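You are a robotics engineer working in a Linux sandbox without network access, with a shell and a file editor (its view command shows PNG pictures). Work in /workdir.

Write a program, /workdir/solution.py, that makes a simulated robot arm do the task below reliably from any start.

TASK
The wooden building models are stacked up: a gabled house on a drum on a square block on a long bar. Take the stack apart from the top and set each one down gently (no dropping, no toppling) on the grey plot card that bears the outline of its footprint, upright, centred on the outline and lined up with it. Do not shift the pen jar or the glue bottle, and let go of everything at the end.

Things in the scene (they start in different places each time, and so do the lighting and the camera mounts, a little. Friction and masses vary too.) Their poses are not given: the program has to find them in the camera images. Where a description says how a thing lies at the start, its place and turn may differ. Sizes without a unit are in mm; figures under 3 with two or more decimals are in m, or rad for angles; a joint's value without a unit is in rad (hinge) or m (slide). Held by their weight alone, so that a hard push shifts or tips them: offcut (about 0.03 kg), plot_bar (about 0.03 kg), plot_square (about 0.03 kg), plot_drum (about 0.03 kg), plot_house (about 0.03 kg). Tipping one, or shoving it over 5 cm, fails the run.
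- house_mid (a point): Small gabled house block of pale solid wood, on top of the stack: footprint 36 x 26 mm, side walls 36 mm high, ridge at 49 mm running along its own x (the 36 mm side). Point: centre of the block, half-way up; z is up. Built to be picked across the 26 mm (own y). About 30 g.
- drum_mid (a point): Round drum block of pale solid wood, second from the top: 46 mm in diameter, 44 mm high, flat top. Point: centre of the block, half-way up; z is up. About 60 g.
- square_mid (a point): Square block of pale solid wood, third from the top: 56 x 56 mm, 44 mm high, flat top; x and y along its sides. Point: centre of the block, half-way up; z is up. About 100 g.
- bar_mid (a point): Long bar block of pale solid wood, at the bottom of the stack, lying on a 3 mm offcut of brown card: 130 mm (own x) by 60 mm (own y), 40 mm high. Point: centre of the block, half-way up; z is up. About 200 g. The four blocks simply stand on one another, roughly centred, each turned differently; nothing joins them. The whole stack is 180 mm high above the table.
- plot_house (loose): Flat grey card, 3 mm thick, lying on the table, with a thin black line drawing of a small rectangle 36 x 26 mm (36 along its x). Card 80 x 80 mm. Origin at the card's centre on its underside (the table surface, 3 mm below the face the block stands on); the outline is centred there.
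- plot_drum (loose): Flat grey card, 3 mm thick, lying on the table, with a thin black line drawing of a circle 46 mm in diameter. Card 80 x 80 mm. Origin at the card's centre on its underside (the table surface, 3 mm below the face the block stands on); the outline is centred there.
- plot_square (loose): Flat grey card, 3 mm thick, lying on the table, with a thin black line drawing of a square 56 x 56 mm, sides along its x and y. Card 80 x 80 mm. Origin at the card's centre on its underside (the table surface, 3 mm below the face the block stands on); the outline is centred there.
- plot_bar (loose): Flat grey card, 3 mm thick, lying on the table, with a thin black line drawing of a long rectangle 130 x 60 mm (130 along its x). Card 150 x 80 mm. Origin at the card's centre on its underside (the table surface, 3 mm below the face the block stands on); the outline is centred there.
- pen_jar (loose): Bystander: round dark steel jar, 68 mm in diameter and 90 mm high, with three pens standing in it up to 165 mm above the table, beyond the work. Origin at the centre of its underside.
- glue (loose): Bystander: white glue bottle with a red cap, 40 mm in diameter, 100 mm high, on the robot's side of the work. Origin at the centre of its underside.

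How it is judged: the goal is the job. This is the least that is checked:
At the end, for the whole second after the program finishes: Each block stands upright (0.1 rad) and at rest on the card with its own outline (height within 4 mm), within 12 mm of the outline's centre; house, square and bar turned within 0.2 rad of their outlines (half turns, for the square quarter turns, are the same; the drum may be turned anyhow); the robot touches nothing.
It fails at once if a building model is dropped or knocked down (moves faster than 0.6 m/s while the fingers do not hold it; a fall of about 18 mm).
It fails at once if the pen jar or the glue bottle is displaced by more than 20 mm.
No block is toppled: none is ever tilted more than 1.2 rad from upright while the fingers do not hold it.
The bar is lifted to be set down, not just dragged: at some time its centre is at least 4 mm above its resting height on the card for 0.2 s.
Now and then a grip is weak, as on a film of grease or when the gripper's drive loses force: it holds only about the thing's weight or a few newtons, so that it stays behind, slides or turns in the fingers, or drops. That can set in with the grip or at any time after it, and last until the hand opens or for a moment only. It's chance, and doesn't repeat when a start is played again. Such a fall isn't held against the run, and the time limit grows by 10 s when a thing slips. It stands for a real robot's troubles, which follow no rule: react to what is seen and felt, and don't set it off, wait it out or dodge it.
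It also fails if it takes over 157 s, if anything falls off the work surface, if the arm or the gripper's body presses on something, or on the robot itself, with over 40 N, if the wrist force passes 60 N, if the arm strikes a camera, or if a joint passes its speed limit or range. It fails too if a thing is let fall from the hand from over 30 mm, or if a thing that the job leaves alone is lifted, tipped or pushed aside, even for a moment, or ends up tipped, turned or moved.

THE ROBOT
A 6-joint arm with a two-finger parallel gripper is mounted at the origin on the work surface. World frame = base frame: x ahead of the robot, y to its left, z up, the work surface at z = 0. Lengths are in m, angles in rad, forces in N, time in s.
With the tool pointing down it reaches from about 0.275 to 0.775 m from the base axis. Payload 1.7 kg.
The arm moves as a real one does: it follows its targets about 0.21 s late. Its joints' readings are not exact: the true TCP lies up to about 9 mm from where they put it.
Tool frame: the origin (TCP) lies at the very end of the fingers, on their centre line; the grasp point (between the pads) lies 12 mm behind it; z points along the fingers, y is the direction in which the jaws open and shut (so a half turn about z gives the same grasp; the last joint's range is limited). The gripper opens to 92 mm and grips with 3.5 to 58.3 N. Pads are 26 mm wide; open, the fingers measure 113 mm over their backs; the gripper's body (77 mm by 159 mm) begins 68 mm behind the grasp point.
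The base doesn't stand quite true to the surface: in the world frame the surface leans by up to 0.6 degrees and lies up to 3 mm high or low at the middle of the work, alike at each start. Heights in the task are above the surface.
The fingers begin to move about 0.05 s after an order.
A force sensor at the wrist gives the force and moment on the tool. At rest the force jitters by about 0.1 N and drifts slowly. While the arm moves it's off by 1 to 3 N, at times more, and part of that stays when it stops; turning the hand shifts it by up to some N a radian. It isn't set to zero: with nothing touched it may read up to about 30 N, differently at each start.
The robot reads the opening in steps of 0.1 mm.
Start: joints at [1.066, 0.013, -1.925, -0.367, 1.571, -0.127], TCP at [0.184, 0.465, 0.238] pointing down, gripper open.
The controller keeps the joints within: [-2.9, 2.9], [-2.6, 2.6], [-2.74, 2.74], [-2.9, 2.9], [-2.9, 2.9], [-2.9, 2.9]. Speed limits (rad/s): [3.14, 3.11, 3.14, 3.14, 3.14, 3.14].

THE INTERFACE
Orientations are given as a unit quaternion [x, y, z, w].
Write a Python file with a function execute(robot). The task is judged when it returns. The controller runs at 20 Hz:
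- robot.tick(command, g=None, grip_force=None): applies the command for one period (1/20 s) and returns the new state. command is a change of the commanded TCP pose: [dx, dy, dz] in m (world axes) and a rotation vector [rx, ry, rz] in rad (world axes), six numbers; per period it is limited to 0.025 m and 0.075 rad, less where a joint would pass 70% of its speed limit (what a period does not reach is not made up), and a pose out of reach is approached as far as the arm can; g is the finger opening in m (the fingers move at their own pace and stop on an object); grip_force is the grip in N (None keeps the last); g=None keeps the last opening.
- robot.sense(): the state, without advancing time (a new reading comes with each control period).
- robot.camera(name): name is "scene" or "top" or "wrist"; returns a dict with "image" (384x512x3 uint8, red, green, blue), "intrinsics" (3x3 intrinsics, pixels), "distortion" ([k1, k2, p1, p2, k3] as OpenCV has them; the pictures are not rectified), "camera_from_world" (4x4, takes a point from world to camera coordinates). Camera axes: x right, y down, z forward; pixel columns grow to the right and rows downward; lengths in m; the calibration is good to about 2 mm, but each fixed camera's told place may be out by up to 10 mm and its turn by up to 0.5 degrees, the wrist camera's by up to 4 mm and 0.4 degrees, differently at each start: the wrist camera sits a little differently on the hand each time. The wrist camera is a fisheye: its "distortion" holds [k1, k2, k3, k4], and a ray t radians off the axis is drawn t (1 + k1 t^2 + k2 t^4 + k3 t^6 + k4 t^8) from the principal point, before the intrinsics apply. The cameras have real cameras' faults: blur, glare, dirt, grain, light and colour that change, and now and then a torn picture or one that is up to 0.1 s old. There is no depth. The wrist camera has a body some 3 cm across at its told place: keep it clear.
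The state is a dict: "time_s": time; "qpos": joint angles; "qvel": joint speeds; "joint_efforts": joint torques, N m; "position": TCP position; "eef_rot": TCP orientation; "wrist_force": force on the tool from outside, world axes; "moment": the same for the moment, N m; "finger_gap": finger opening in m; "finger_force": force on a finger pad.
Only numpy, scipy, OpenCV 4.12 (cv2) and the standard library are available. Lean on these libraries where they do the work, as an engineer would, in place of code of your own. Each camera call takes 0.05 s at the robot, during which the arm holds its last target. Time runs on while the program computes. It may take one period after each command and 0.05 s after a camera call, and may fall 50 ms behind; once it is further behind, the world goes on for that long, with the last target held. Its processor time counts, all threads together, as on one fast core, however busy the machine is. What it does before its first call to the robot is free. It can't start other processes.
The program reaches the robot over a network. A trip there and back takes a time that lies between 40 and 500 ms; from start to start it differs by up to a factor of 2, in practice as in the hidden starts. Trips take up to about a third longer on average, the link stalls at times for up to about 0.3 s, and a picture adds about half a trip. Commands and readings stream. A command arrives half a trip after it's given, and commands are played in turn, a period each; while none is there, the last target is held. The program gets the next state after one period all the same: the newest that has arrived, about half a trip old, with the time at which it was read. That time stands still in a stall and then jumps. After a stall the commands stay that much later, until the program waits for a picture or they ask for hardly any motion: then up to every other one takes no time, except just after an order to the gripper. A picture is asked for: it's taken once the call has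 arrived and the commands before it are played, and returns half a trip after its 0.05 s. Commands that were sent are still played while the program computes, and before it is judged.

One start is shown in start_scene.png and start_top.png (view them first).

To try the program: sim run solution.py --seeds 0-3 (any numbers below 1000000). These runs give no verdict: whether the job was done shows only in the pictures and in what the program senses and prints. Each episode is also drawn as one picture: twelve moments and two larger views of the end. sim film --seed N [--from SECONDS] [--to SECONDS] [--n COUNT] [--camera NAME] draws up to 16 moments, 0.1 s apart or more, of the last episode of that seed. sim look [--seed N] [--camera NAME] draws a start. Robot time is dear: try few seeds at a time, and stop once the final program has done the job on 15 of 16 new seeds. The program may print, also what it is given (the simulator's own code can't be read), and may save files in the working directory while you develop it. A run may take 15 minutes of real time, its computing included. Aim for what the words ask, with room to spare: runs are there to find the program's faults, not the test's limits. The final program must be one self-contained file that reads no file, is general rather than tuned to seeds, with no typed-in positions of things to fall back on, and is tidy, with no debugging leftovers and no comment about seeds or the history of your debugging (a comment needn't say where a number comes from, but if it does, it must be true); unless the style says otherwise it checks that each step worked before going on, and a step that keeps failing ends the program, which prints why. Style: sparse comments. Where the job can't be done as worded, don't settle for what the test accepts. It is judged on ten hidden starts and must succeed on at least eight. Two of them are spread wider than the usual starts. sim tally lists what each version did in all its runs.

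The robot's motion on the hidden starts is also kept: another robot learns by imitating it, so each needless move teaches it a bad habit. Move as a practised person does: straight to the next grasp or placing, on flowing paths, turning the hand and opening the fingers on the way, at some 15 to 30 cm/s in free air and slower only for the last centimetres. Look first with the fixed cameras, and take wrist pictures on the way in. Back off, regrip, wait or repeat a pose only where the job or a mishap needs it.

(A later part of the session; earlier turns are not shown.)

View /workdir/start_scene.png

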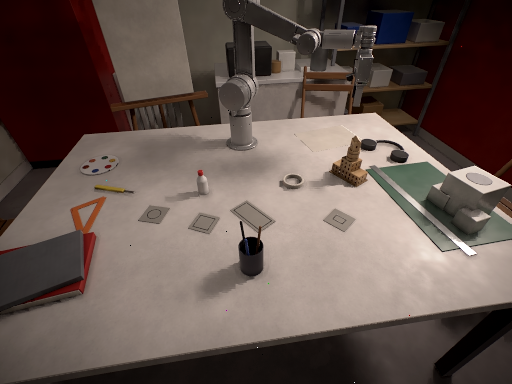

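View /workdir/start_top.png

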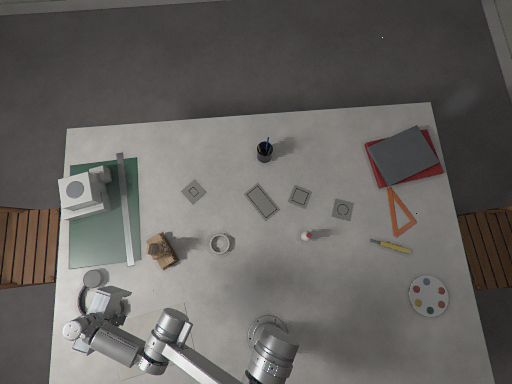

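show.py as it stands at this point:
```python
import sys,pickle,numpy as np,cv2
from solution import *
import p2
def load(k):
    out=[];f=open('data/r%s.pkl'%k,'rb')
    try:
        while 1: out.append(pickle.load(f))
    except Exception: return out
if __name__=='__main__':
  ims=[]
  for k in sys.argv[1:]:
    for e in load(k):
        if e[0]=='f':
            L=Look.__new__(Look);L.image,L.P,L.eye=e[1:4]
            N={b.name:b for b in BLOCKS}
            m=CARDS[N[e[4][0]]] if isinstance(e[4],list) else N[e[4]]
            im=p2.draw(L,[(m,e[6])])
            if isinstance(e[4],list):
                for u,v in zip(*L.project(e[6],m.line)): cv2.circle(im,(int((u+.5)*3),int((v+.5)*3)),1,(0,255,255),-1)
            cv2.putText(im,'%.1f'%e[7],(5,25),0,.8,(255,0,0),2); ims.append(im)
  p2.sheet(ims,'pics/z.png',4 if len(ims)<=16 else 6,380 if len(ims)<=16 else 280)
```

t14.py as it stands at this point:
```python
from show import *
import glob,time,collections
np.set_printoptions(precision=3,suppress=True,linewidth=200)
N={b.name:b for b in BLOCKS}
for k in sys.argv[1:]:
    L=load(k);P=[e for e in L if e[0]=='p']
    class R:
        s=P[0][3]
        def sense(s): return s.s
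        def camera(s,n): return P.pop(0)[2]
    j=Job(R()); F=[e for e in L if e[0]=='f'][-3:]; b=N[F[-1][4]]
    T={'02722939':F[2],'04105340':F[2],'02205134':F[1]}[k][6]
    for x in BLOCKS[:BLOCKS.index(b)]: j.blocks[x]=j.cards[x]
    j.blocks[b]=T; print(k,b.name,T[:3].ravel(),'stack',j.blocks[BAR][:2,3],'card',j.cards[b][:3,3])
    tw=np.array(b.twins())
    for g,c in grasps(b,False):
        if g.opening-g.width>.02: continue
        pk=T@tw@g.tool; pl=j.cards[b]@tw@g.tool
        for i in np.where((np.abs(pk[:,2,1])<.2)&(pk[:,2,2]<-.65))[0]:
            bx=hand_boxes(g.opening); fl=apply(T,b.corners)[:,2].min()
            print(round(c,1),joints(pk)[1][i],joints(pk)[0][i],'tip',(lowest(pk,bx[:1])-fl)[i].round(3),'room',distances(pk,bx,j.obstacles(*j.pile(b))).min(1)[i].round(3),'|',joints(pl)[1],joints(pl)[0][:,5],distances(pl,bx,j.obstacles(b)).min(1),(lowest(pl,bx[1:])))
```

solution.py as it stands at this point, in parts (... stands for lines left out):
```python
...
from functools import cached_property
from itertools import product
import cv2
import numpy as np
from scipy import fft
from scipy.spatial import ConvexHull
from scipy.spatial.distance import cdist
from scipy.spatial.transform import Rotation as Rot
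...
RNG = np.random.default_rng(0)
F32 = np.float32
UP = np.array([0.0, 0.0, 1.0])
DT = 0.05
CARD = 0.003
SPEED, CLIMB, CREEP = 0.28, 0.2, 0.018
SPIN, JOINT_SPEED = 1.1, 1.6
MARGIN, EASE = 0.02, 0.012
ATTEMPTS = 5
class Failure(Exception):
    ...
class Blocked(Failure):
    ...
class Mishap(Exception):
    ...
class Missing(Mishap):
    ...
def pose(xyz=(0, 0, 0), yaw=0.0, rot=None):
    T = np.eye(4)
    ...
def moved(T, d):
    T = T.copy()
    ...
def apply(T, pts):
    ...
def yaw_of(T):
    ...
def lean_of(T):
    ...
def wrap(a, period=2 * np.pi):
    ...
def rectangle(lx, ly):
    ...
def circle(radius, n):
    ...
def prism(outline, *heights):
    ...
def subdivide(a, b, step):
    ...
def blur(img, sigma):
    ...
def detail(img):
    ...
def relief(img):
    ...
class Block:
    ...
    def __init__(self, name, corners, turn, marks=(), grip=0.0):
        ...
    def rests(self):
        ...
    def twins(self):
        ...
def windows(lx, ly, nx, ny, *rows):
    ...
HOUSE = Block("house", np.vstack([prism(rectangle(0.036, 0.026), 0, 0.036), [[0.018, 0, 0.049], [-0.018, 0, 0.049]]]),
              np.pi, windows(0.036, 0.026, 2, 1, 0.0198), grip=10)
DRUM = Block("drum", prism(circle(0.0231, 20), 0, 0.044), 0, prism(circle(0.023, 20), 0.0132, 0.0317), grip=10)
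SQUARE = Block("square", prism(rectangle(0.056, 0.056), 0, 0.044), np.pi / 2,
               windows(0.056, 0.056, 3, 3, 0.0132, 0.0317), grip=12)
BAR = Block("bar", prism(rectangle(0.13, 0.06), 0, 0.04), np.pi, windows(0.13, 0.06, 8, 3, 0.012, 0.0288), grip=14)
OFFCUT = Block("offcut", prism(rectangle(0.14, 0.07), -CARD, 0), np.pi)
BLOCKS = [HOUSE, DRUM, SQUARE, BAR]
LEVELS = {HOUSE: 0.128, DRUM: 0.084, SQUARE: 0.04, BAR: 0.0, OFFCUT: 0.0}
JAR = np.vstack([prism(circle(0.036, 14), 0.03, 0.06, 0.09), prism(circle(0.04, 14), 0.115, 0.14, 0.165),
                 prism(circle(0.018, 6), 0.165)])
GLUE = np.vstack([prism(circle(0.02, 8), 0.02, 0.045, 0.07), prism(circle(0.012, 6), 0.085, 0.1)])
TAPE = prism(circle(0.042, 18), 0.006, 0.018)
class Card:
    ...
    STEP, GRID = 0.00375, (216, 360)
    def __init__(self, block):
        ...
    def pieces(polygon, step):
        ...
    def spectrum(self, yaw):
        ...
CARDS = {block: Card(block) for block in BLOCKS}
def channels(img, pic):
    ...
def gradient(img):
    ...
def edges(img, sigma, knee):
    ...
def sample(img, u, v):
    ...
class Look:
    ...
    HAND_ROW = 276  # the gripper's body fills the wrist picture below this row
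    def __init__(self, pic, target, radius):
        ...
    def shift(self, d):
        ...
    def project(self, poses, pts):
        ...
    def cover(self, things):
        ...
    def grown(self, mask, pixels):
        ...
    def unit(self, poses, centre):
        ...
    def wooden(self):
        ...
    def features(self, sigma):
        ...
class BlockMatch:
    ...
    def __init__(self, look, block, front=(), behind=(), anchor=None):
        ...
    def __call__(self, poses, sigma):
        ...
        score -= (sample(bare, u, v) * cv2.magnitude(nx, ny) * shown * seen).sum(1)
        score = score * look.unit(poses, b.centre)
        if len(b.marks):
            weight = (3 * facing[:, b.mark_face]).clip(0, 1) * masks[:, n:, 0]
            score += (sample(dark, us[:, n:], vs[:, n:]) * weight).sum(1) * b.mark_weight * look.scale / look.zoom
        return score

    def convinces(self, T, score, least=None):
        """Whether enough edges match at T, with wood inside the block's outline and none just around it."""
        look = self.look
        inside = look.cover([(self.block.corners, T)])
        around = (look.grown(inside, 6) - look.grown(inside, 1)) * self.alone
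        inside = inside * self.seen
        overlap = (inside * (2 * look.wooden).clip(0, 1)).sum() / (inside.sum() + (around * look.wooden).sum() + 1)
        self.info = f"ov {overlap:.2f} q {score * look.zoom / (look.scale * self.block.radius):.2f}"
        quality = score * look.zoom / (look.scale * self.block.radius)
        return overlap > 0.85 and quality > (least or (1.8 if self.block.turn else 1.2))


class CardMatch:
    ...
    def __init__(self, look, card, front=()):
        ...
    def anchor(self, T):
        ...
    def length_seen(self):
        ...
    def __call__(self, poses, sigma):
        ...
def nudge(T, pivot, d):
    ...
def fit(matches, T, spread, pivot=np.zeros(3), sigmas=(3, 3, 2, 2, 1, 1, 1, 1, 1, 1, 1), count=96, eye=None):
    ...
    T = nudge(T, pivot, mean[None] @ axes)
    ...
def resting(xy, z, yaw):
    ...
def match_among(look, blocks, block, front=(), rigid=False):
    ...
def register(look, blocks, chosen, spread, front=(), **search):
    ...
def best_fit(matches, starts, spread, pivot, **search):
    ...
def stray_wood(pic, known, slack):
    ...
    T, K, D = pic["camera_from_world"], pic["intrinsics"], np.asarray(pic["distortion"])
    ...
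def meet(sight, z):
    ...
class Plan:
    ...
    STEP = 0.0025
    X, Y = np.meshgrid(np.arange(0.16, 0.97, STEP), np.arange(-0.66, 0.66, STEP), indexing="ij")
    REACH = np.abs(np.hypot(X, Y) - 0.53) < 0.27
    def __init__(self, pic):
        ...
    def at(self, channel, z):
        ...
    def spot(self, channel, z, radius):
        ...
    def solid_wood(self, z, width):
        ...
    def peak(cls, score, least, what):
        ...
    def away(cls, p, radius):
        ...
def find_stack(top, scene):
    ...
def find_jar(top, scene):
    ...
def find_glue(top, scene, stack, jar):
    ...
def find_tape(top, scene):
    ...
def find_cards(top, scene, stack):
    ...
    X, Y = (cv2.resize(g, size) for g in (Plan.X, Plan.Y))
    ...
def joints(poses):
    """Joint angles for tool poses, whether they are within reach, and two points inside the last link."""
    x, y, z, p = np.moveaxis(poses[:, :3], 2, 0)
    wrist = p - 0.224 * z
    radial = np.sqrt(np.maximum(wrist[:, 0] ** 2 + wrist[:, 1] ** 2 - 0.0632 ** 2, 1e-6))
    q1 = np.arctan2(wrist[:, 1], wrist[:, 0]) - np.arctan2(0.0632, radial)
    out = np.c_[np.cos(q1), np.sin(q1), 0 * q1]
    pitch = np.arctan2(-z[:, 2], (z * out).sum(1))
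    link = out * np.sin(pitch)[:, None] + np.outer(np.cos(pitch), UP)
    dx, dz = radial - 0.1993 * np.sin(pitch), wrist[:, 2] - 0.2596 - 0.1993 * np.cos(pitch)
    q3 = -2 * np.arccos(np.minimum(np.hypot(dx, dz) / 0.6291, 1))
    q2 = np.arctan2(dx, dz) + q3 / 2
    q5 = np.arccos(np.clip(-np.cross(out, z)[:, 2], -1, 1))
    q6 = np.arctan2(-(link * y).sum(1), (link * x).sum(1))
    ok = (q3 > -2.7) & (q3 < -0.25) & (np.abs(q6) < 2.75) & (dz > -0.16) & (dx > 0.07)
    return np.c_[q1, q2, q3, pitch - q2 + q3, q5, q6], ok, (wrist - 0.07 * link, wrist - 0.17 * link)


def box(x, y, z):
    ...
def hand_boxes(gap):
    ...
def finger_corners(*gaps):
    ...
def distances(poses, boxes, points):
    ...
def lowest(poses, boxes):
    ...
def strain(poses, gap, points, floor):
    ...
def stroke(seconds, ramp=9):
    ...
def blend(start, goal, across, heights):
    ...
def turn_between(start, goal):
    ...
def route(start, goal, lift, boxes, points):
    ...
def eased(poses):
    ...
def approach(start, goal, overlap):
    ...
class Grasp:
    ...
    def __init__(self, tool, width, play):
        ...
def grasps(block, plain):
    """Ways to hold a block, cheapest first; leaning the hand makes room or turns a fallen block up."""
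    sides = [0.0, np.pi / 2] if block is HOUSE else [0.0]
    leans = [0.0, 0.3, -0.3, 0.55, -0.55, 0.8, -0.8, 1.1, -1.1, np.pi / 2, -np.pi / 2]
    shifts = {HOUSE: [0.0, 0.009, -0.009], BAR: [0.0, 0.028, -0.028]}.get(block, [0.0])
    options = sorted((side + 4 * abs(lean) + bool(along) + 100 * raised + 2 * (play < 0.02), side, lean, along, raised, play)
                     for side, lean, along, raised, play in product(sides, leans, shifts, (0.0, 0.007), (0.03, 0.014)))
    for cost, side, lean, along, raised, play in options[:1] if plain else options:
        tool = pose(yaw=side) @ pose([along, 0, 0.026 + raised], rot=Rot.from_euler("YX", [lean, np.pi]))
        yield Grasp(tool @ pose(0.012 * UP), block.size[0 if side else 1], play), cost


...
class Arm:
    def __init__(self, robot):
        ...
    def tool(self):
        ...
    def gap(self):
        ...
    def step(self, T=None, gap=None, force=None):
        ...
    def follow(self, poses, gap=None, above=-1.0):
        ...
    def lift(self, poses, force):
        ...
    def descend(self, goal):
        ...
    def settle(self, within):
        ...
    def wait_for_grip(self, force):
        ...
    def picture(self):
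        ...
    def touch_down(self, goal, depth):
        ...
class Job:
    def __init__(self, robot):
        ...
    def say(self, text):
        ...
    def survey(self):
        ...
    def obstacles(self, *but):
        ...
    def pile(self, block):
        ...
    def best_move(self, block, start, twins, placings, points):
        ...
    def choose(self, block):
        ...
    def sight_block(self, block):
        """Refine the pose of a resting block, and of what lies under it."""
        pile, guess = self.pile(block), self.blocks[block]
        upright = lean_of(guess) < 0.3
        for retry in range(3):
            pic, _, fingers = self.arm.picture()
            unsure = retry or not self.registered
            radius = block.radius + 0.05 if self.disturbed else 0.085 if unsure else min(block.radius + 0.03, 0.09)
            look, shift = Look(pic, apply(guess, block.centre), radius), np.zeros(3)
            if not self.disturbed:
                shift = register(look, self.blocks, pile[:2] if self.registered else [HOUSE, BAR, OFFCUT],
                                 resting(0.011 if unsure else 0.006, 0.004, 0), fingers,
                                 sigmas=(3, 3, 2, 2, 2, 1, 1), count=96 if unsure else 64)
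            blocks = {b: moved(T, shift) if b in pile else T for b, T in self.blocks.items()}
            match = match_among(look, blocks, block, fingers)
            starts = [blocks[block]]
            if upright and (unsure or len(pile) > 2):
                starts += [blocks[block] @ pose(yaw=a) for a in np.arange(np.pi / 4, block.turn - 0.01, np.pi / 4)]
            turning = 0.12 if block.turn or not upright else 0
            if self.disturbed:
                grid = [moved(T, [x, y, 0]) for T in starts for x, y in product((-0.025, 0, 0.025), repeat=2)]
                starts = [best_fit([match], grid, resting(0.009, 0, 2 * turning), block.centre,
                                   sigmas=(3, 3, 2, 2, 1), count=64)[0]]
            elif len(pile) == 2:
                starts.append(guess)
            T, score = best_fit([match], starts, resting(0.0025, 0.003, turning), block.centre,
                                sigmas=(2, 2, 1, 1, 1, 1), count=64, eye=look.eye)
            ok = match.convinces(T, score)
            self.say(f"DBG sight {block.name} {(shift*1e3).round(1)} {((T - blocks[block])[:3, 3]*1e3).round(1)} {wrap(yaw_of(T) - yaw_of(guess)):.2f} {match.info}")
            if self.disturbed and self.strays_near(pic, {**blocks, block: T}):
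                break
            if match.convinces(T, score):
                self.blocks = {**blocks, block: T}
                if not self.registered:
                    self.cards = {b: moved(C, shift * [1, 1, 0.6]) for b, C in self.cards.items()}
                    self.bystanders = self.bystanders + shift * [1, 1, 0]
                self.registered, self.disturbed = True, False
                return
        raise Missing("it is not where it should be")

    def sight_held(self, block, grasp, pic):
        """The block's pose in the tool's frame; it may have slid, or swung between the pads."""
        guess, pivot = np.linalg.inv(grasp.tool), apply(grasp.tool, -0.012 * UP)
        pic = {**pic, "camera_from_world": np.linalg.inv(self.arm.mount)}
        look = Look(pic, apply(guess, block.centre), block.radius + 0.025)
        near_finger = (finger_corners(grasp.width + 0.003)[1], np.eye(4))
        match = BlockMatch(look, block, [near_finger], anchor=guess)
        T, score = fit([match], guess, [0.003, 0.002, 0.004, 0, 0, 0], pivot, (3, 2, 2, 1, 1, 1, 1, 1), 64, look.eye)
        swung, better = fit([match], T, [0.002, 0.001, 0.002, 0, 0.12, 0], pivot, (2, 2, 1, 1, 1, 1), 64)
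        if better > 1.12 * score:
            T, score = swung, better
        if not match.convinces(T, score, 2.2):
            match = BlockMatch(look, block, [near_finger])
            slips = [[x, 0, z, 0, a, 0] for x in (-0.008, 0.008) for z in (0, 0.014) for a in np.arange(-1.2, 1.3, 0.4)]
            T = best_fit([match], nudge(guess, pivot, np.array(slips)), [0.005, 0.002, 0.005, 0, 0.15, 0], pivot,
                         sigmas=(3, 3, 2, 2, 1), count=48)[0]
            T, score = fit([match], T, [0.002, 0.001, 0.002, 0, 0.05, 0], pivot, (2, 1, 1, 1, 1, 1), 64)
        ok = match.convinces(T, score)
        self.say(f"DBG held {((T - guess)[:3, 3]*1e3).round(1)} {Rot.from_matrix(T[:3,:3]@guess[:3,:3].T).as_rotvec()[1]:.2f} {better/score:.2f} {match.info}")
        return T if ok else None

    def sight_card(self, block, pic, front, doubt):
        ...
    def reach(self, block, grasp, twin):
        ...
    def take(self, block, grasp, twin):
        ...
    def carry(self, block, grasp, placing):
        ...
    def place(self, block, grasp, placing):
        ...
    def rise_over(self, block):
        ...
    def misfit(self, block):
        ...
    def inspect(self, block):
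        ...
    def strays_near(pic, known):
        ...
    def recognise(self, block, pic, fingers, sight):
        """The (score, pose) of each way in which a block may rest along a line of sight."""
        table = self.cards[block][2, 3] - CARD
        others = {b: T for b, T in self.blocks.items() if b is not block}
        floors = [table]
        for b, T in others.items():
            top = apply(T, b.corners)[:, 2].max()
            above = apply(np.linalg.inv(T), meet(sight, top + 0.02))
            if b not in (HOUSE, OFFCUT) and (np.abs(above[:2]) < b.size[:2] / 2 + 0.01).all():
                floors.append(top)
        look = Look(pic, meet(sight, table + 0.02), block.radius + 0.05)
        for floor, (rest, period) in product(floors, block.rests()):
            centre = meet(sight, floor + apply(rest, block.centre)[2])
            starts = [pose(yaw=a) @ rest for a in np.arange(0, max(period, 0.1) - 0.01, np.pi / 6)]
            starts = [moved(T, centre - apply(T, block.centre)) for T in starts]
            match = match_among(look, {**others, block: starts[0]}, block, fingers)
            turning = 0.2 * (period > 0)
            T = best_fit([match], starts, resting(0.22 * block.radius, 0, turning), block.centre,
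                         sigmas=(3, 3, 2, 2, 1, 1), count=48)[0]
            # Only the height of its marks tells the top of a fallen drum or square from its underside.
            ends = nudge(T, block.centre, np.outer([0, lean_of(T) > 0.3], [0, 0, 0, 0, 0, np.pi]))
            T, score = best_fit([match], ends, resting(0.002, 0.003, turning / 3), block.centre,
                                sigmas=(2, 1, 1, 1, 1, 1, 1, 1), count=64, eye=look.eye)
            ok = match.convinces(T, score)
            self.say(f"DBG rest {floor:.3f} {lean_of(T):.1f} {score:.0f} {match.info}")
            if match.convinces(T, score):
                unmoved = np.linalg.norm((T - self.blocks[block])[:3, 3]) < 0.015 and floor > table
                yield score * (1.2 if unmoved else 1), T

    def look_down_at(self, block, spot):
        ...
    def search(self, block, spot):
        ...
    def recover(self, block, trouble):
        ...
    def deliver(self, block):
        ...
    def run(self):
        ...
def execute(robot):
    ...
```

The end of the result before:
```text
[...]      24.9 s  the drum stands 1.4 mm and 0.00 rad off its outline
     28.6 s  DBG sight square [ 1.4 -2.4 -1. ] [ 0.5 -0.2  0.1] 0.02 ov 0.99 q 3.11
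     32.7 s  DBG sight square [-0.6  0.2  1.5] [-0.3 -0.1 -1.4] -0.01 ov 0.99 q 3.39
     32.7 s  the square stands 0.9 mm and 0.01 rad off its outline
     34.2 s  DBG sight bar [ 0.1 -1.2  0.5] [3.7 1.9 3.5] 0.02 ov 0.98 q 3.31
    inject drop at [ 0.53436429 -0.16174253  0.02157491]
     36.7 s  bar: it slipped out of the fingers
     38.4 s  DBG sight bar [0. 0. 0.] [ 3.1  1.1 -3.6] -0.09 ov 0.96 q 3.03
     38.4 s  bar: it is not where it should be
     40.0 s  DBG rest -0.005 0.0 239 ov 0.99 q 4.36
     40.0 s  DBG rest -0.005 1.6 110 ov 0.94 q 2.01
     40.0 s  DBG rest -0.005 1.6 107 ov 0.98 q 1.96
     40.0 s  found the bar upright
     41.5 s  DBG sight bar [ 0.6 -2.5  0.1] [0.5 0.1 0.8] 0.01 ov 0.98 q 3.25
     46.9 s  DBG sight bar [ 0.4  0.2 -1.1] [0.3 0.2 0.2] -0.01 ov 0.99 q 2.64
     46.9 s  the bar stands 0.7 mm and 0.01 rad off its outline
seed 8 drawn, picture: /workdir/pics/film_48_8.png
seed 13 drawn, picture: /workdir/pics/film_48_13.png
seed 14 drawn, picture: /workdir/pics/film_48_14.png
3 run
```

```bash
cd /workdir; cat > t14.py <<'E'
from show import *
np.set_printoptions(precision=3,suppress=True,linewidth=200)
L=load('00120664');P=[e for e in L if e[0]=='p']
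class R:
    s=P[0][3]
    def sense(s): return s.s
    def camera(s,n): return P.pop(0)[2]
j=Job(R()); F=[e for e in L if e[0]=='f' and e[4]=='house']; T=F[-3][6]; b=HOUSE
j.blocks[b]=T; print(T, j.bystanders[-36:].mean(0), j.bystanders[-60:-36].mean(0))
tw=np.array(b.twins())
for g,c in grasps(b,False):
    if g.opening-g.width>.02: continue
    pk=T@tw@g.tool
    for i in np.where((np.abs(pk[:,2,1])<.2)&(pk[:,2,2]<-.65))[0]:
        bx=hand_boxes(g.opening); fl=apply(T,b.corners)[:,2].min(); tip=(lowest(pk,bx[:1])-fl)[i]
        if tip>0: print(round(c,1),joints(pk)[1][i],joints(pk)[0][i],'tip',tip.round(4),'room',distances(pk,bx,j.obstacles(b)).min(1)[i].round(3))
E
python3 t14.py
```

```text
[[ 0.294 -0.     0.956  0.301]
 [ 0.956  0.    -0.294 -0.052]
 [ 0.     1.     0.     0.001]
 [ 0.     0.     0.     1.   ]] [0.358 0.17  0.012] [ 0.384 -0.202  0.077]
7.8 True [-0.35   0.436 -2.022 -0.118  1.535 -0.037] tip 0.0043 room 0.018
7.8 False [-0.35   0.436 -2.022 -0.118  1.535  3.105] tip 0.0043 room 0.018
8.5 True [-0.349  0.452 -1.996 -0.107  1.536 -0.036] tip 0.0043 room 0.018
8.5 False [-0.349  0.452 -1.996 -0.107  1.536  3.106] tip 0.0043 room 0.018
9.0 True [-0.356  0.283 -2.336 -0.578  1.545 -0.051] tip 0.0054 room 0.024
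9.0 False [-0.356  0.283 -2.336 -0.578  1.545  3.091] tip 0.0054 room 0.024
9.7 True [-0.355  0.299 -2.311 -0.569  1.545 -0.05 ] tip 0.0054 room 0.02
9.7 False [-0.355  0.299 -2.311 -0.569  1.545  3.091] tip 0.0054 room 0.02
9.9 False [-0.373  0.571 -2.71  -1.71   1.571 -0.074] tip 0.001 room 0.05
9.9 False [-0.373  0.571 -2.71  -1.71   1.571  3.067] tip 0.001 room 0.05
10.6 True [-0.371  0.564 -2.688 -1.681  1.571 -0.073] tip 0.001 room 0.044
10.6 False [-0.371  0.564 -2.688 -1.681  1.571  3.069] tip 0.001 room 0.044
10.9 False [-0.373  0.502 -2.719 -1.65   1.571 -0.074] tip 0.01 room 0.05
10.9 False [-0.373  0.502 -2.719 -1.65   1.571  3.067] tip 0.01 room 0.05
11.6 True [-0.371  0.498 -2.697 -1.625  1.571 -0.073] tip 0.01 room 0.045
11.6 False [-0.371  0.498 -2.697 -1.625  1.571  3.069] tip 0.01 room 0.045
```

```bash
cd /workdir; python3 - <<'E'
import re
s=open('solution.py').read()
s=s.replace("[0.0, 0.009, -0.009]","[0.0, 0.011, -0.011]").replace("(q3 > -2.7)","(q3 > -2.72)")
s=s.replace("if self.disturbed and self.strays_near(","if self.disturbed and block is not BAR and self.strays_near(")
s=s.replace("quality > (least or (1.8 if self.block.turn else 1.2))","quality > least").replace("score, least=None)","score, least)")
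s=s.replace('''            if match.convinces(T, score):
                self.blocks = {''','''            if match.convinces(T, score, 1.8 if len(pile) > 1 and block.turn else 1.2):
                self.blocks = {''')
s=s.replace("            if match.convinces(T, score):\n                unmoved","            if match.convinces(T, score, 1.6):\n                unmoved")
s=s.replace("        return T if ok else None","        return T if match.convinces(T, score, 1.6) else None")
s=re.sub(r" *ok = match.convinces\(T, score\)\n","",s)
open('dbg_version.py','w').write(s)
s=re.sub(r" *self.say\(f\"DBG.*\n","",s); s=re.sub(r" *self.info = .*\n","",s)
open('solution.py','w').write(s)
E
python3 t15.py; python3 -m pyflakes solution.py 2>&1 | head; awk 'length>120{print FILENAME":"FNR": "length}' solution.py; sed -n '/^# -* reach, clear/,$p' solution.py
```

```text
Counter({('drum', 1): 34, ('square', 1): 22, ('house', 1): 21, ('house', 2): 19, ('drum', 2): 12, ('square', 2): 10, ('square', 3): 3, 'fast': np.int64(2), ('house', 3): 2, ('the house cannot be taken as it lies', 0): 2, ('the drum cannot be taken as it lies', 0): 1, ('the square cannot be taken as it lies', 0): 1, ('no free path', 1): 1}) 1.8559761479999963
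solution.py:738: 125
solution.py:1081: 124
solution.py:1171: 121
# ---------------------------------------------------------------- reach, clearance and paths

def joints(poses):
    """Joint angles for tool poses, whether they are within reach, and two points inside the last link."""
    x, y, z, p = np.moveaxis(poses[:, :3], 2, 0)
    wrist = p - 0.224 * z
    radial = np.sqrt(np.maximum(wrist[:, 0] ** 2 + wrist[:, 1] ** 2 - 0.0632 ** 2, 1e-6))
    q1 = np.arctan2(wrist[:, 1], wrist[:, 0]) - np.arctan2(0.0632, radial)
    out = np.c_[np.cos(q1), np.sin(q1), 0 * q1]
    pitch = np.arctan2(-z[:, 2], (z * out).sum(1))
    link = out * np.sin(pitch)[:, None] + np.outer(np.cos(pitch), UP)
    dx, dz = radial - 0.1993 * np.sin(pitch), wrist[:, 2] - 0.2596 - 0.1993 * np.cos(pitch)
    q3 = -2 * np.arccos(np.minimum(np.hypot(dx, dz) / 0.6291, 1))
    q2 = np.arctan2(dx, dz) + q3 / 2
    q5 = np.arccos(np.clip(-np.cross(out, z)[:, 2], -1, 1))
    q6 = np.arctan2(-(link * y).sum(1), (link * x).sum(1))
    ok = (q3 > -2.72) & (q3 < -0.25) & (np.abs(q6) < 2.75) & (dz > -0.16) & (dx > 0.07)
    return np.c_[q1, q2, q3, pitch - q2 + q3, q5, q6], ok, (wrist - 0.07 * link, wrist - 0.17 * link)


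def box(x, y, z):
    """A box in the tool's frame, as its two extreme corners."""
    return np.array([x, y, z]).T


def hand_boxes(gap):
    back = gap / 2 + 0.0105
    return [box((-0.013, 0.013), (-back, back), (-0.08, 0)),
            box((-0.0385, 0.0385), (-0.08, 0.08), (-0.16, -0.08)),
            box((0.06, 0.1), (0.0, 0.04), (-0.185, -0.14)),
            box((-0.045, 0.045), (-0.045, 0.045), (-0.27, -0.16))]


def finger_corners(*gaps):
    """The space that each finger sweeps between the given openings."""
    return [np.vstack([prism(rectangle(0.03, 0.013) + [0, s * (gap / 2 + 0.005)], -0.08, 0) for gap in gaps])
            for s in (-1, 1)]


def distances(poses, boxes, points):
    """Signed distance from the hand and the last link to each point, for each tool pose."""
    local = (np.swapaxes(poses[:, :3, :3], 1, 2) @ (points.T - poses[:, :3, 3:])).astype(F32)
    result = np.minimum(*(cdist(centres, points) for centres in joints(poses)[2])) - 0.068
    for low, high in np.array(boxes, F32)[..., None]:
        q = np.maximum(low - local, local - high)
        result = np.minimum(result, np.sqrt((q.clip(0) ** 2).sum(1)) + q.max(1).clip(None, 0))
    return result


def lowest(poses, boxes):
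    """The height of the lowest corner of the boxes, for each tool pose."""
    return np.min([(poses[:, 2, None, :3] * b).min(1).sum(1) for b in boxes], 0) + poses[:, 2, 3]


def strain(poses, gap, points, floor):
    """How cramped or twisted the hand is at each pose (infinite where it cannot be), and its heading."""
    q, ok, _ = joints(poses)
    boxes = hand_boxes(gap)
    tips = lowest(poses, boxes[:1]) - floor
    room = np.minimum(distances(poses, boxes, points).min(1), lowest(poses, boxes[1:]) - floor)
    ok &= joints(pose(0.07 * UP) @ poses)[1] & (np.abs(q[:, 5]) < 2.5) & (tips > 0.004) & (room > 0.002)
    cramped = (MARGIN - room).clip(0) + (0.01 - tips).clip(0)
    return np.where(ok, 400 * cramped + 0.1 * q[:, 5] ** 2, np.inf), q[:, 0] - q[:, 5]


def stroke(seconds, ramp=9):
    """Progress from 0 to 1, per period, of a smooth move that would take `seconds` at full speed."""
    speed = np.convolve(np.ones(max(1, int(np.ceil(seconds / DT)))), np.hanning(ramp + 2)[1:-1] ** 0.6)
    return np.cumsum(speed) / speed.sum()


def blend(start, goal, across, heights):
    """Overlapping strokes: `across` is (delay, progress), each of `heights` is (delay, progress, rise)."""
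    n = max(delay + len(s) for delay, s, *_ in [across, *heights])
    s, *rises = (np.r_[np.zeros(delay), s, np.ones(n - delay - len(s))] for delay, s, *_ in [across, *heights])
    p = start[:3, 3] + np.outer(s, goal[:3, 3] - start[:3, 3])
    p[:, 2] = start[2, 3] + sum(r * h[2] for r, h in zip(rises, heights))
    radius = np.hypot(p[:, 0], p[:, 1])
    bow = max(min(0.4, radius[0], radius[-1]) - radius.min(), 0)  # keep away from the base
    p[:, :2] *= (1 + bow * 4 * s * (1 - s) / radius)[:, None]
    swing, rest = turn_between(start, goal)
    poses = np.tile(np.eye(4), (n, 1, 1))
    poses[:, :3, 3] = p
    poses[:, :3, :3] = (Rot.from_rotvec(np.outer(s * swing, UP)) * Rot.from_matrix(start[:3, :3])
                        * Rot.from_rotvec(np.outer(s, rest))).as_matrix()
    return poses


def turn_between(start, goal):
    """The turn about the vertical, the way round that the last joint allows, and what is left over."""
    dq = np.diff(joints(np.array([start, goal]))[0], axis=0)[0]
    swing = dq[0] - dq[5]
    return swing, Rot.from_matrix(((pose(yaw=swing) @ start).T)[:3, :3] @ goal[:3, :3]).as_rotvec()


def route(start, goal, lift, boxes, points):
    """The lowest flowing path that first rises by `lift` and then keeps clear of the points."""
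    swing, rest = turn_between(start, goal)
    evenly = blend(start, goal, (0, np.linspace(0, 1, 21)), [(0, np.linspace(0, 1, 21), (goal - start)[2, 3])])
    busiest = np.abs(np.diff(joints(evenly)[0], axis=0)).max() * 20
    across = stroke(max(np.linalg.norm((goal - start)[:2, 3]) / SPEED, (abs(swing) + np.linalg.norm(rest)) / SPIN,
                        min(busiest / JOINT_SPEED, 5)))
    ends = distances(np.array([moved(start, lift * UP), goal]), boxes, points)
    need = np.minimum(ends.min(0), MARGIN) - 0.004
    z0, z1 = start[2, 3], goal[2, 3]
    for top in max(z0 + lift + 0.006 * (lift > 0), z1) + np.arange(12) * 0.022:
        rise, fall = stroke((top - z0) / CLIMB, 7), stroke((top - z1) / CLIMB, 7)
        early = max(np.searchsorted(rise * (top - z0), lift) - 2, 0)
        for wait, linger in ((0, None), (0, 1), (1, 1), (1, 0)):
            delay = max(early, len(rise) - 5) if wait else early
            end = delay + len(across)
            if linger is None:
                drop = stroke(max((top - z1) / CLIMB, (end - len(rise) - 6) * DT), 7)
                begin = len(rise) - 1
            else:
                drop, begin = fall, max(len(rise) - 1, end + 1 - len(fall) if linger else end - 4)
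            heights = [(0, rise, top - z0)] + [(begin, drop, z1 - top)] * bool(top > z1)
            poses = blend(start, goal, (delay, across), heights)
            probes = poses[early + 2::2]
            if joints(probes)[1].all() and (distances(probes, boxes, points) >= need).all():
                return poses
    raise Failure("no free path")


def eased(poses):
    """A path with a slow sink added at its end, so that the lagging arm is calm for a picture."""
    poses = np.concatenate([poses, [poses[-1]] * 4])
    poses[-8:, 2, 3] -= EASE * np.linspace(0.2, 1, 8) ** 1.5
    return poses


def approach(start, goal, overlap):
    """The last centimetres down to a goal; the sideways part ends `overlap` periods into the descent."""
    sideways = np.linalg.norm((goal - start)[:2, 3])
    across = stroke(max(sideways / 0.12, Rot.from_matrix(start[:3, :3].T @ goal[:3, :3]).magnitude() / SPIN), 6)
    drop = goal[2, 3] - start[2, 3]
    return blend(start, goal, (0, across), [(max(len(across) - overlap, 0), stroke(abs(drop) / 0.15, 8), drop)])


class Grasp:
    """How a block is held: the tool's pose in the block's frame, and the block's width between the pads."""

    def __init__(self, tool, width, play):
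        self.tool, self.width = tool, width
        self.opening, self.release = width + play, width + min(play, 0.018)


def grasps(block, plain):
    """Ways to hold a block, cheapest first; leaning the hand makes room or turns a fallen block up."""
    sides = [0.0, np.pi / 2] if block is HOUSE else [0.0]
    leans = [0.0, 0.3, -0.3, 0.55, -0.55, 0.8, -0.8, 1.1, -1.1, np.pi / 2, -np.pi / 2]
    shifts = {HOUSE: [0.0, 0.011, -0.011], BAR: [0.0, 0.028, -0.028]}.get(block, [0.0])
    options = sorted((side + 4 * abs(lean) + bool(along) + 100 * raised + 2 * (play < 0.02), side, lean, along, raised, play)
                     for side, lean, along, raised, play in product(sides, leans, shifts, (0.0, 0.007), (0.03, 0.014)))
    for cost, side, lean, along, raised, play in options[:1] if plain else options:
        tool = pose(yaw=side) @ pose([along, 0, 0.026 + raised], rot=Rot.from_euler("YX", [lean, np.pi]))
        yield Grasp(tool @ pose(0.012 * UP), block.size[0 if side else 1], play), cost


# ---------------------------------------------------------------- the arm

class Arm:
    def __init__(self, robot):
        self.robot = robot
        self.state = robot.sense()
        self.target = self.tool
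        self.mount = np.linalg.inv(robot.camera("wrist")["camera_from_world"] @ self.tool)
        self.fresh = True
        self.held = None  # the finger gap while a block is held
        self.last_held = self.state["position"]

    @property
    def tool(self):
        return pose(self.state["position"], rot=Rot.from_quat(self.state["eef_rot"]))

    @property
    def gap(self):
        return self.state["finger_gap"]

    def step(self, T=None, gap=None, force=None):
        T = self.target if T is None else T
        turn = Rot.from_matrix(T[:3, :3] @ self.target[:3, :3].T).as_rotvec()
        state = self.robot.tick(np.r_[T[:3, 3] - self.target[:3, 3], turn], gap, force)
        self.fresh = state["time_s"] > self.state["time_s"] + 0.02
        self.state, self.target = state, T
        if self.held and self.gap > self.held - 0.002:
            self.last_held = state["position"]

    def follow(self, poses, gap=None, above=-1.0):
        """Play a path; the fingers go to `gap` once the tool is `above` a height."""
        for i, T in enumerate(poses):
            if gap is not None and (self.state["position"][2] > above or i >= len(poses) - 4):
                self.step(T, gap)
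                gap = None
            else:
                self.step(T)
            if self.held and self.gap < 0.006:
                for k in np.minimum(i + np.array([1, 2, 2, 3]), len(poses) - 1):
                    self.step(poses[k])
                raise Mishap("it slipped out of the fingers")

    def lift(self, poses, force):
        """Carry a block off; if the grip is felt to fail at the very start, set it back instead."""
        start = self.target
        early = np.argmax(poses[:, 2, 3] > start[2, 3] + 0.012)
        for T in poses[:early + 1]:
            if self.state["finger_force"] < 0.4 * force:
                self.follow(approach(self.target, start, 9))
                self.settle(0.003)
                raise Mishap("the grip is weak")
            self.step(T)
        self.follow(poses[early + 1:])

    def descend(self, goal):
        """Bring the open hand down around a block, and draw back at once if it meets anything."""
        start, rest = self.target, self.state["wrist_force"]
        for T in [*approach(start, goal, 7), *[goal] * 8]:
            if T is goal and np.linalg.norm(self.state["position"] - goal[:3, 3]) < 0.009:
                return
            self.step(T)
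            if np.linalg.norm(self.state["wrist_force"] - rest) > 8:
                self.step(moved(T, 0.024 * UP))
                self.follow(approach(self.target, start, 9))
                raise Mishap("the fingers met something")
        self.settle(0.009)

    def settle(self, within):
        """Wait for the lagging arm; if it stays off, a command was clipped, and the rest is made up."""
        goal = self.target
        for _ in range(3):
            for _ in range(20):
                if np.linalg.norm(self.state["position"] - goal[:3, 3]) < within:
                    return
                self.step()
            self.target = self.tool
            self.follow(approach(self.target, goal, 9))
        raise Failure("the arm does not reach its target")

    def wait_for_grip(self, force):
        gaps = [self.gap]
        for _ in range(40):
            self.step()
            if self.fresh:
                gaps.append(self.gap)
                still = gaps[-2] - gaps[-1] < 0.0006
                if still and (self.state["finger_force"] > 0.5 * force or len(gaps) > 10):
                    return

    def picture(self):
        """A wrist picture, with the poses of the tool and the fingers when it was taken."""
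        gap, pic = self.gap, self.robot.camera("wrist")
        self.state = self.robot.sense()
        tool = np.linalg.inv(self.mount @ pic["camera_from_world"])
        return pic, tool, [(corners, tool) for corners in finger_corners(gap, self.gap)]

    def touch_down(self, goal, depth):
        """Lower a held block to `goal`, or at most `depth` further; returns whether the wrist felt it land."""
        path = list(approach(self.target, moved(goal, 0.007 * UP), 9))
        forces, sunk, gap = [self.state["wrist_force"][2]], 0.0, self.gap
        for i in range(len(path) + 60):
            if i > len(path) - 5 and self.fresh:
                sunk = min(sunk + CREEP * DT, 0.007 + depth)
            self.step(moved(path[min(i, len(path) - 1)], -sunk * UP))
            if self.gap < gap - 0.005:
                self.step(moved(self.target, 0.02 * UP), gap + 0.015)
                raise Mishap("it slipped out of the fingers")
            height = self.state["position"][2] - goal[2, 3]
            push = self.state["wrist_force"][2] - np.median(forces[-8:])
            if push > (2 if height < 0.009 else 6):
                return True
            if height < 0.002 - depth:
                break
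            if self.fresh:
                forces.append(self.state["wrist_force"][2])
        return False


# ---------------------------------------------------------------- the job

class Job:
    def __init__(self, robot):
        self.robot, self.arm = robot, Arm(robot)
        self.blocks, self.cards, self.bystanders = self.survey()
        self.registered = False  # whether the layout has been tied to the arm by a wrist picture
        self.disturbed = False  # whether the present block may have moved since it was last seen
        self.bias = 0.0  # how far along the jaws the wrist camera misplaces things
        self.lift = 0.0  # how far the hand must rise before it moves away
        self.done = []

    def say(self, text):
        print(f"{self.arm.state['time_s']:5.1f} s  {text}")

    def survey(self):
        for _ in range(ATTEMPTS):
            top, scene = (Plan(self.robot.camera(name)) for name in ("top", "scene"))
            try:
                blocks = find_stack(top, scene)
                stack, jar = blocks[BAR][:3, 3], find_jar(top, scene)
                bystanders = np.vstack([JAR + jar, GLUE + find_glue(top, scene, stack, jar), find_tape(top, scene)])
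< truncated lines 304-392 >
...epeat=2)]
                starts = [best_fit([match], grid, resting(0.009, 0, 2 * turning), block.centre,
                                   sigmas=(3, 3, 2, 2, 1), count=64)[0]]
            elif len(pile) == 2:
                starts.append(guess)
            T, score = best_fit([match], starts, resting(0.0025, 0.003, turning), block.centre,
                                sigmas=(2, 2, 1, 1, 1, 1), count=64, eye=look.eye)
            if self.disturbed and block is not BAR and self.strays_near(pic, {**blocks, block: T}):
                break
            if match.convinces(T, score, 1.8 if len(pile) > 1 and block.turn else 1.2):
                self.blocks = {**blocks, block: T}
                if not self.registered:
                    self.cards = {b: moved(C, shift * [1, 1, 0.6]) for b, C in self.cards.items()}
                    self.bystanders = self.bystanders + shift * [1, 1, 0]
                self.registered, self.disturbed = True, False
                return
        raise Missing("it is not where it should be")

    def sight_held(self, block, grasp, pic):
        """The block's pose in the tool's frame; it may have slid, or swung between the pads."""
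        guess, pivot = np.linalg.inv(grasp.tool), apply(grasp.tool, -0.012 * UP)
        pic = {**pic, "camera_from_world": np.linalg.inv(self.arm.mount)}
        look = Look(pic, apply(guess, block.centre), block.radius + 0.025)
        near_finger = (finger_corners(grasp.width + 0.003)[1], np.eye(4))
        match = BlockMatch(look, block, [near_finger], anchor=guess)
        T, score = fit([match], guess, [0.003, 0.002, 0.004, 0, 0, 0], pivot, (3, 2, 2, 1, 1, 1, 1, 1), 64, look.eye)
        swung, better = fit([match], T, [0.002, 0.001, 0.002, 0, 0.12, 0], pivot, (2, 2, 1, 1, 1, 1), 64)
        if better > 1.12 * score:
            T, score = swung, better
        if not match.convinces(T, score, 2.2):
            match = BlockMatch(look, block, [near_finger])
            slips = [[x, 0, z, 0, a, 0] for x in (-0.008, 0.008) for z in (0, 0.014) for a in np.arange(-1.2, 1.3, 0.4)]
            T = best_fit([match], nudge(guess, pivot, np.array(slips)), [0.005, 0.002, 0.005, 0, 0.15, 0], pivot,
                         sigmas=(3, 3, 2, 2, 1), count=48)[0]
            T, score = fit([match], T, [0.002, 0.001, 0.002, 0, 0.05, 0], pivot, (2, 1, 1, 1, 1, 1), 64)
        return T if match.convinces(T, score, 1.6) else None

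    def sight_card(self, block, pic, front, doubt):
        card, guess = CARDS[block], self.cards[block]
        look = Look(pic, guess[:3, 3], card.radius + 0.025)
        match = CardMatch(look, card, front)
        T = fit([match], guess, resting(doubt, 0, 0.02), sigmas=(3, 3, 2, 2, 1, 1), count=128)[0]
        match.anchor(T)
        T, score = fit([match], T, resting(0.001, 0.004, 0.01), sigmas=(1,) * 7, count=64, eye=look.eye)
        return T if score > max(0.4 * match.length_seen(), 15) else None

    # ------------------------------------------------------------ steps

    def reach(self, block, grasp, twin):
        """Fly to just above the grasp, opening the fingers on the way."""
        arm = self.arm
        goal = self.blocks[block] @ twin @ grasp.tool
        top = apply(self.blocks[block], block.corners)[:, 2].max()
        hover = moved(goal, (top + (0.034 if self.registered else 0.044) - goal[2, 3]) * UP)
        path = route(arm.target, hover, self.lift, hand_boxes(max(arm.gap, grasp.opening)), self.obstacles())
        arm.follow(eased(path), grasp.opening, arm.target[2, 3] + self.lift - 0.01)
        self.lift = 0.0

    def take(self, block, grasp, twin):
        arm = self.arm
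        goal = self.blocks[block] @ twin @ grasp.tool
        if Rot.from_matrix(goal[:3, :3].T @ arm.target[:3, :3]).magnitude() > 0.4:
            raise Mishap("it is turned otherwise than it seemed")
        arm.descend(moved(goal, -self.bias * goal[:3, 1]))
        arm.step(gap=0.0, force=block.grip)

    def carry(self, block, grasp, placing):
        arm = self.arm
        hover = moved(self.cards[block] @ placing @ grasp.tool, 0.052 * UP)
        # Arrive a little short, or to one side, so that the block does not hide its card from the camera.
        back = (arm.target - hover)[:3, 3] * [1, 1, 0]
        back *= 0.025 / max(np.linalg.norm(back), 0.025)
        ahead = hover[:3, 0] * [1, 1, 0]
        hover = moved(hover, back - ahead * max(back @ ahead, 0))
        load = apply(np.linalg.inv(grasp.tool), block.corners)
        boxes = hand_boxes(grasp.width) + [np.array([load.min(0), load.max(0)])]
        path = route(arm.target, hover, 0.03, boxes, self.obstacles(block))
        arm.wait_for_grip(block.grip)
        if abs(arm.gap - grasp.width) > 0.004:
            raise (Missing if arm.gap < 0.006 else Mishap)(f"the fingers closed to {arm.gap * 1000:.0f} mm")
        arm.held, arm.last_held = arm.gap, arm.state["position"]
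        arm.lift(eased(path), block.grip)

    def place(self, block, grasp, placing):
        arm = self.arm
        for retry in range(3):
            pic, tool, fingers = arm.picture()
            if arm.gap < 0.006:
                raise Mishap("it slipped out of the fingers")
            held = self.sight_held(block, grasp, pic)
            expected = np.linalg.inv(grasp.tool) if held is None else held
            card = self.sight_card(block, pic, fingers + [(block.corners, tool @ expected)], 0.006 + 0.003 * retry)
            if held is not None and card is not None:
                self.bias = np.clip(held[1, 3], -0.005, 0.005)
                break
        else:
            self.say(f"no clear wrist view of the {block.name} over its card; lowering it by feel")
        if card is not None:
            self.cards[block] = card
        goal = self.cards[block] @ placing @ np.linalg.inv(expected)
        if not joints(goal[None])[1][0] or lowest(goal[None], hand_boxes(arm.gap))[0] < self.cards[block][2, 3] + 0.002:
            goal[:3, :3] = arm.target[:3, :3]
            goal[2, 3] += self.cards[block][2, 3] - apply(goal @ expected, block.corners)[:, 2].min()
        goal[:2, 3] *= 1 - 0.002 / np.hypot(*goal[:2, 3])  # the arm gives outwards as the block lands
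        tip = lowest(goal[None], hand_boxes(arm.gap))[0] - self.cards[block][2, 3]
        felt = arm.touch_down(goal, np.clip(tip - 0.003, 0.004, 0.011))
        height = arm.state["position"][2]
        arm.held = None
        arm.step(moved(arm.target, np.clip(height - arm.target[2, 3], 0, 0.02) * UP), arm.gap + grasp.release - grasp.width)
        if felt and abs(height - goal[2, 3]) < 0.009:
            level = self.cards[block][2, 3] + height - goal[2, 3]
            self.cards = {b: moved(C, (level - C[2, 3]) * UP) for b, C in self.cards.items()}
        self.blocks[block] = self.cards[block] @ placing
        self.rise_over(block)

    def rise_over(self, block):
        top = apply(self.blocks[block], block.corners)[:, 2].max()
        self.lift = max(top + 0.016 - self.arm.target[2, 3], 0.0)

    def misfit(self, block):
        """How far a block stands from its outline, and whether that is near enough."""
        T, card = self.blocks[block], self.cards[block]
        off = np.linalg.norm((T - card)[:2, 3])
        turned = abs(wrap(yaw_of(T) - yaw_of(card), block.turn)) if block.turn else 0.0
        good = off < 0.006 and turned < 0.12 and lean_of(T) < 0.1
        return f"{off * 1000:.1f} mm and {turned:.2f} rad off its outline", good

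    def inspect(self, block):
        expected = self.blocks[block]
        for _ in range(2):
            self.blocks[block] = expected
            self.sight_block(block)
            text, good = self.misfit(block)
            if good:
                return self.say(f"the {block.name} stands {text}")
        raise Mishap(f"it stands {text}")

    # ------------------------------------------------------------ mishaps

    @staticmethod
    def strays_near(pic, known):
        return [s for s in stray_wood(pic, known, 5) if np.linalg.norm((meet(s, 0.02) - s[0])[:2]) < 0.2]

    def recognise(self, block, pic, fingers, sight):
        """The (score, pose) of each way in which a block may rest along a line of sight."""
        table = self.cards[block][2, 3] - CARD
        others = {b: T for b, T in self.blocks.items() if b is not block}
        floors = [table]
        for b, T in others.items():
            top = apply(T, b.corners)[:, 2].max()
            above = apply(np.linalg.inv(T), meet(sight, top + 0.02))
            if b not in (HOUSE, OFFCUT) and (np.abs(above[:2]) < b.size[:2] / 2 + 0.01).all():
                floors.append(top)
        look = Look(pic, meet(sight, table + 0.02), block.radius + 0.05)
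        for floor, (rest, period) in product(floors, block.rests()):
            centre = meet(sight, floor + apply(rest, block.centre)[2])
            starts = [pose(yaw=a) @ rest for a in np.arange(0, max(period, 0.1) - 0.01, np.pi / 6)]
            starts = [moved(T, centre - apply(T, block.centre)) for T in starts]
            match = match_among(look, {**others, block: starts[0]}, block, fingers)
            turning = 0.2 * (period > 0)
            T = best_fit([match], starts, resting(0.22 * block.radius, 0, turning), block.centre,
                         sigmas=(3, 3, 2, 2, 1, 1), count=48)[0]
            # Only the height of its marks tells the top of a fallen drum or square from its underside.
            ends = nudge(T, block.centre, np.outer([0, lean_of(T) > 0.3], [0, 0, 0, 0, 0, np.pi]))
            T, score = best_fit([match], ends, resting(0.002, 0.003, turning / 3), block.centre,
                                sigmas=(2, 1, 1, 1, 1, 1, 1, 1), count=64, eye=look.eye)
            if match.convinces(T, score, 1.6):
                unmoved = np.linalg.norm((T - self.blocks[block])[:3, 3]) < 0.015 and floor > table
                yield score * (1.2 if unmoved else 1), T

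    def look_down_at(self, block, spot):
        """Fly to where the wrist camera has a free view of a spot."""
        arm = self.arm
        points = self.obstacles(block)
        radius, azimuth = np.clip(np.hypot(*spot[:2]) - 0.04, 0.34, 0.72), np.arctan2(spot[1], spot[0])
        xy = radius * np.array([np.cos(azimuth), np.sin(azimuth)])
        near = points[np.linalg.norm(points[:, :2] - xy, axis=1) < 0.09, 2]
        goal = pose([*xy, max(0.12, near.max(initial=0) + 0.03)], rot=Rot.from_euler("ZX", [azimuth, np.pi]))
        path = route(arm.target, goal, self.lift, hand_boxes(0.092), points)
        arm.follow(eased(path), 0.092, arm.target[2, 3] + self.lift - 0.01)
        self.lift = 0.0

    def search(self, block, spot):
        """Find a lost block, starting at the spot where it was last known."""
        visited = []
        for _ in range(ATTEMPTS):
            self.look_down_at(block, spot)
            visited.append(spot)
            others = {b: T for b, T in self.blocks.items() if b is not block}
            pic, tool, fingers = self.arm.picture()
            tries = sorted(self.strays_near(pic, others), key=lambda s: np.linalg.norm(meet(s, 0.02) - spot))[:2]
            eye = (tool @ self.arm.mount)[:3, 3]
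            former = apply(self.blocks[block], block.centre) - eye
            if np.linalg.norm(former[:2]) < 0.17:  # there it may not stand out from the wood or the offcut under it
                tries += [(eye, former)] + [(eye, former / former[2] * d[2] + d) for _, d in tries[:1] if block is BAR]
            found = [f for sight in tries for f in self.recognise(block, pic, fingers, sight)]
            if found:
                self.blocks[block], self.disturbed = max(found, key=lambda f: f[0])[1], False
                return self.say(f"found the {block.name} {'upright' if lean_of(self.blocks[block]) < 0.3 else 'fallen'}")
            pics = [pic, self.robot.camera("top"), self.robot.camera("scene")]
            spots = [meet(sight, 0.02) for p in pics for sight in stray_wood(p, others, 5)]
            spots = [p for p in spots if 0.2 < np.hypot(*p[:2]) < 0.82 and p[0] > 0
                     and min(np.linalg.norm((p - v)[:2]) for v in visited) > 0.03]
            if not spots:
                break
            spot = min(spots, key=lambda p: np.linalg.norm((p - visited[0])[:2]))
        raise Failure(f"the {block.name} cannot be found")

    def recover(self, block, trouble):
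        """Open the hand and, if the block has got away, find it again."""
        arm = self.arm
        spot = arm.last_held if arm.held else self.blocks[block][:3, 3]
        if arm.held or arm.state["finger_force"] > 0.5 or arm.gap < 0.006:
            arm.held = None
            arm.step(gap=min(max(arm.gap, block.size[1]) + 0.02, 0.092))
            arm.step()
        self.disturbed = self.registered
        if isinstance(trouble, Missing) or np.linalg.norm((spot - self.blocks[block][:3, 3])[:2]) > 0.06:
            self.rise_over(block)
            self.lift = max(min(self.lift, 0.05), 0.07 - arm.target[2, 3])
            self.search(block, spot)
            where = apply(self.blocks[block], block.centre)
            self.done = [b for b in self.done if np.linalg.norm(self.blocks[b][:3, 3] - where) > 0.06 + b.radius]
        else:
            self.rise_over(block)

    # ------------------------------------------------------------ the whole

    def deliver(self, block):
        for _ in range(ATTEMPTS + 2):
            try:
                grasp, twin, placing, final = self.choose(block)
                self.reach(block, grasp, twin)
                self.sight_block(block)
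                text, good = self.misfit(block)
                if good:
                    return self.say(f"the {block.name} stands {text}")
                self.take(block, grasp, twin)
                self.carry(block, grasp, placing)
                self.place(block, grasp, placing)
                if final:
                    return self.inspect(block)
            except Mishap as trouble:
                self.say(f"{block.name}: {trouble}")
                self.recover(block, trouble)
        raise Failure(f"the {block.name} keeps going wrong")

    def run(self):
        waiting = []
        while len(self.done) < len(BLOCKS):
            block = next(b for b in BLOCKS if b not in self.done + waiting)
            try:
                self.deliver(block)
                self.done.append(block)
                waiting = []
            except Blocked as reason:
                waiting.append(block)
                fallen = apply(self.blocks[block], block.corners)[:, 2].min() < 0.02
                if not fallen or len(self.done + waiting) == len(BLOCKS):
                    raise
                self.say(f"{reason}; clearing the stack first")
        self.arm.follow(approach(self.arm.target, moved(self.arm.target, (self.lift + 0.02) * UP), 9))
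        self.arm.settle(0.006)


def execute(robot):
    try:
        Job(robot).run()
    except Failure as reason:
        print(f"stopped: {reason}")
```

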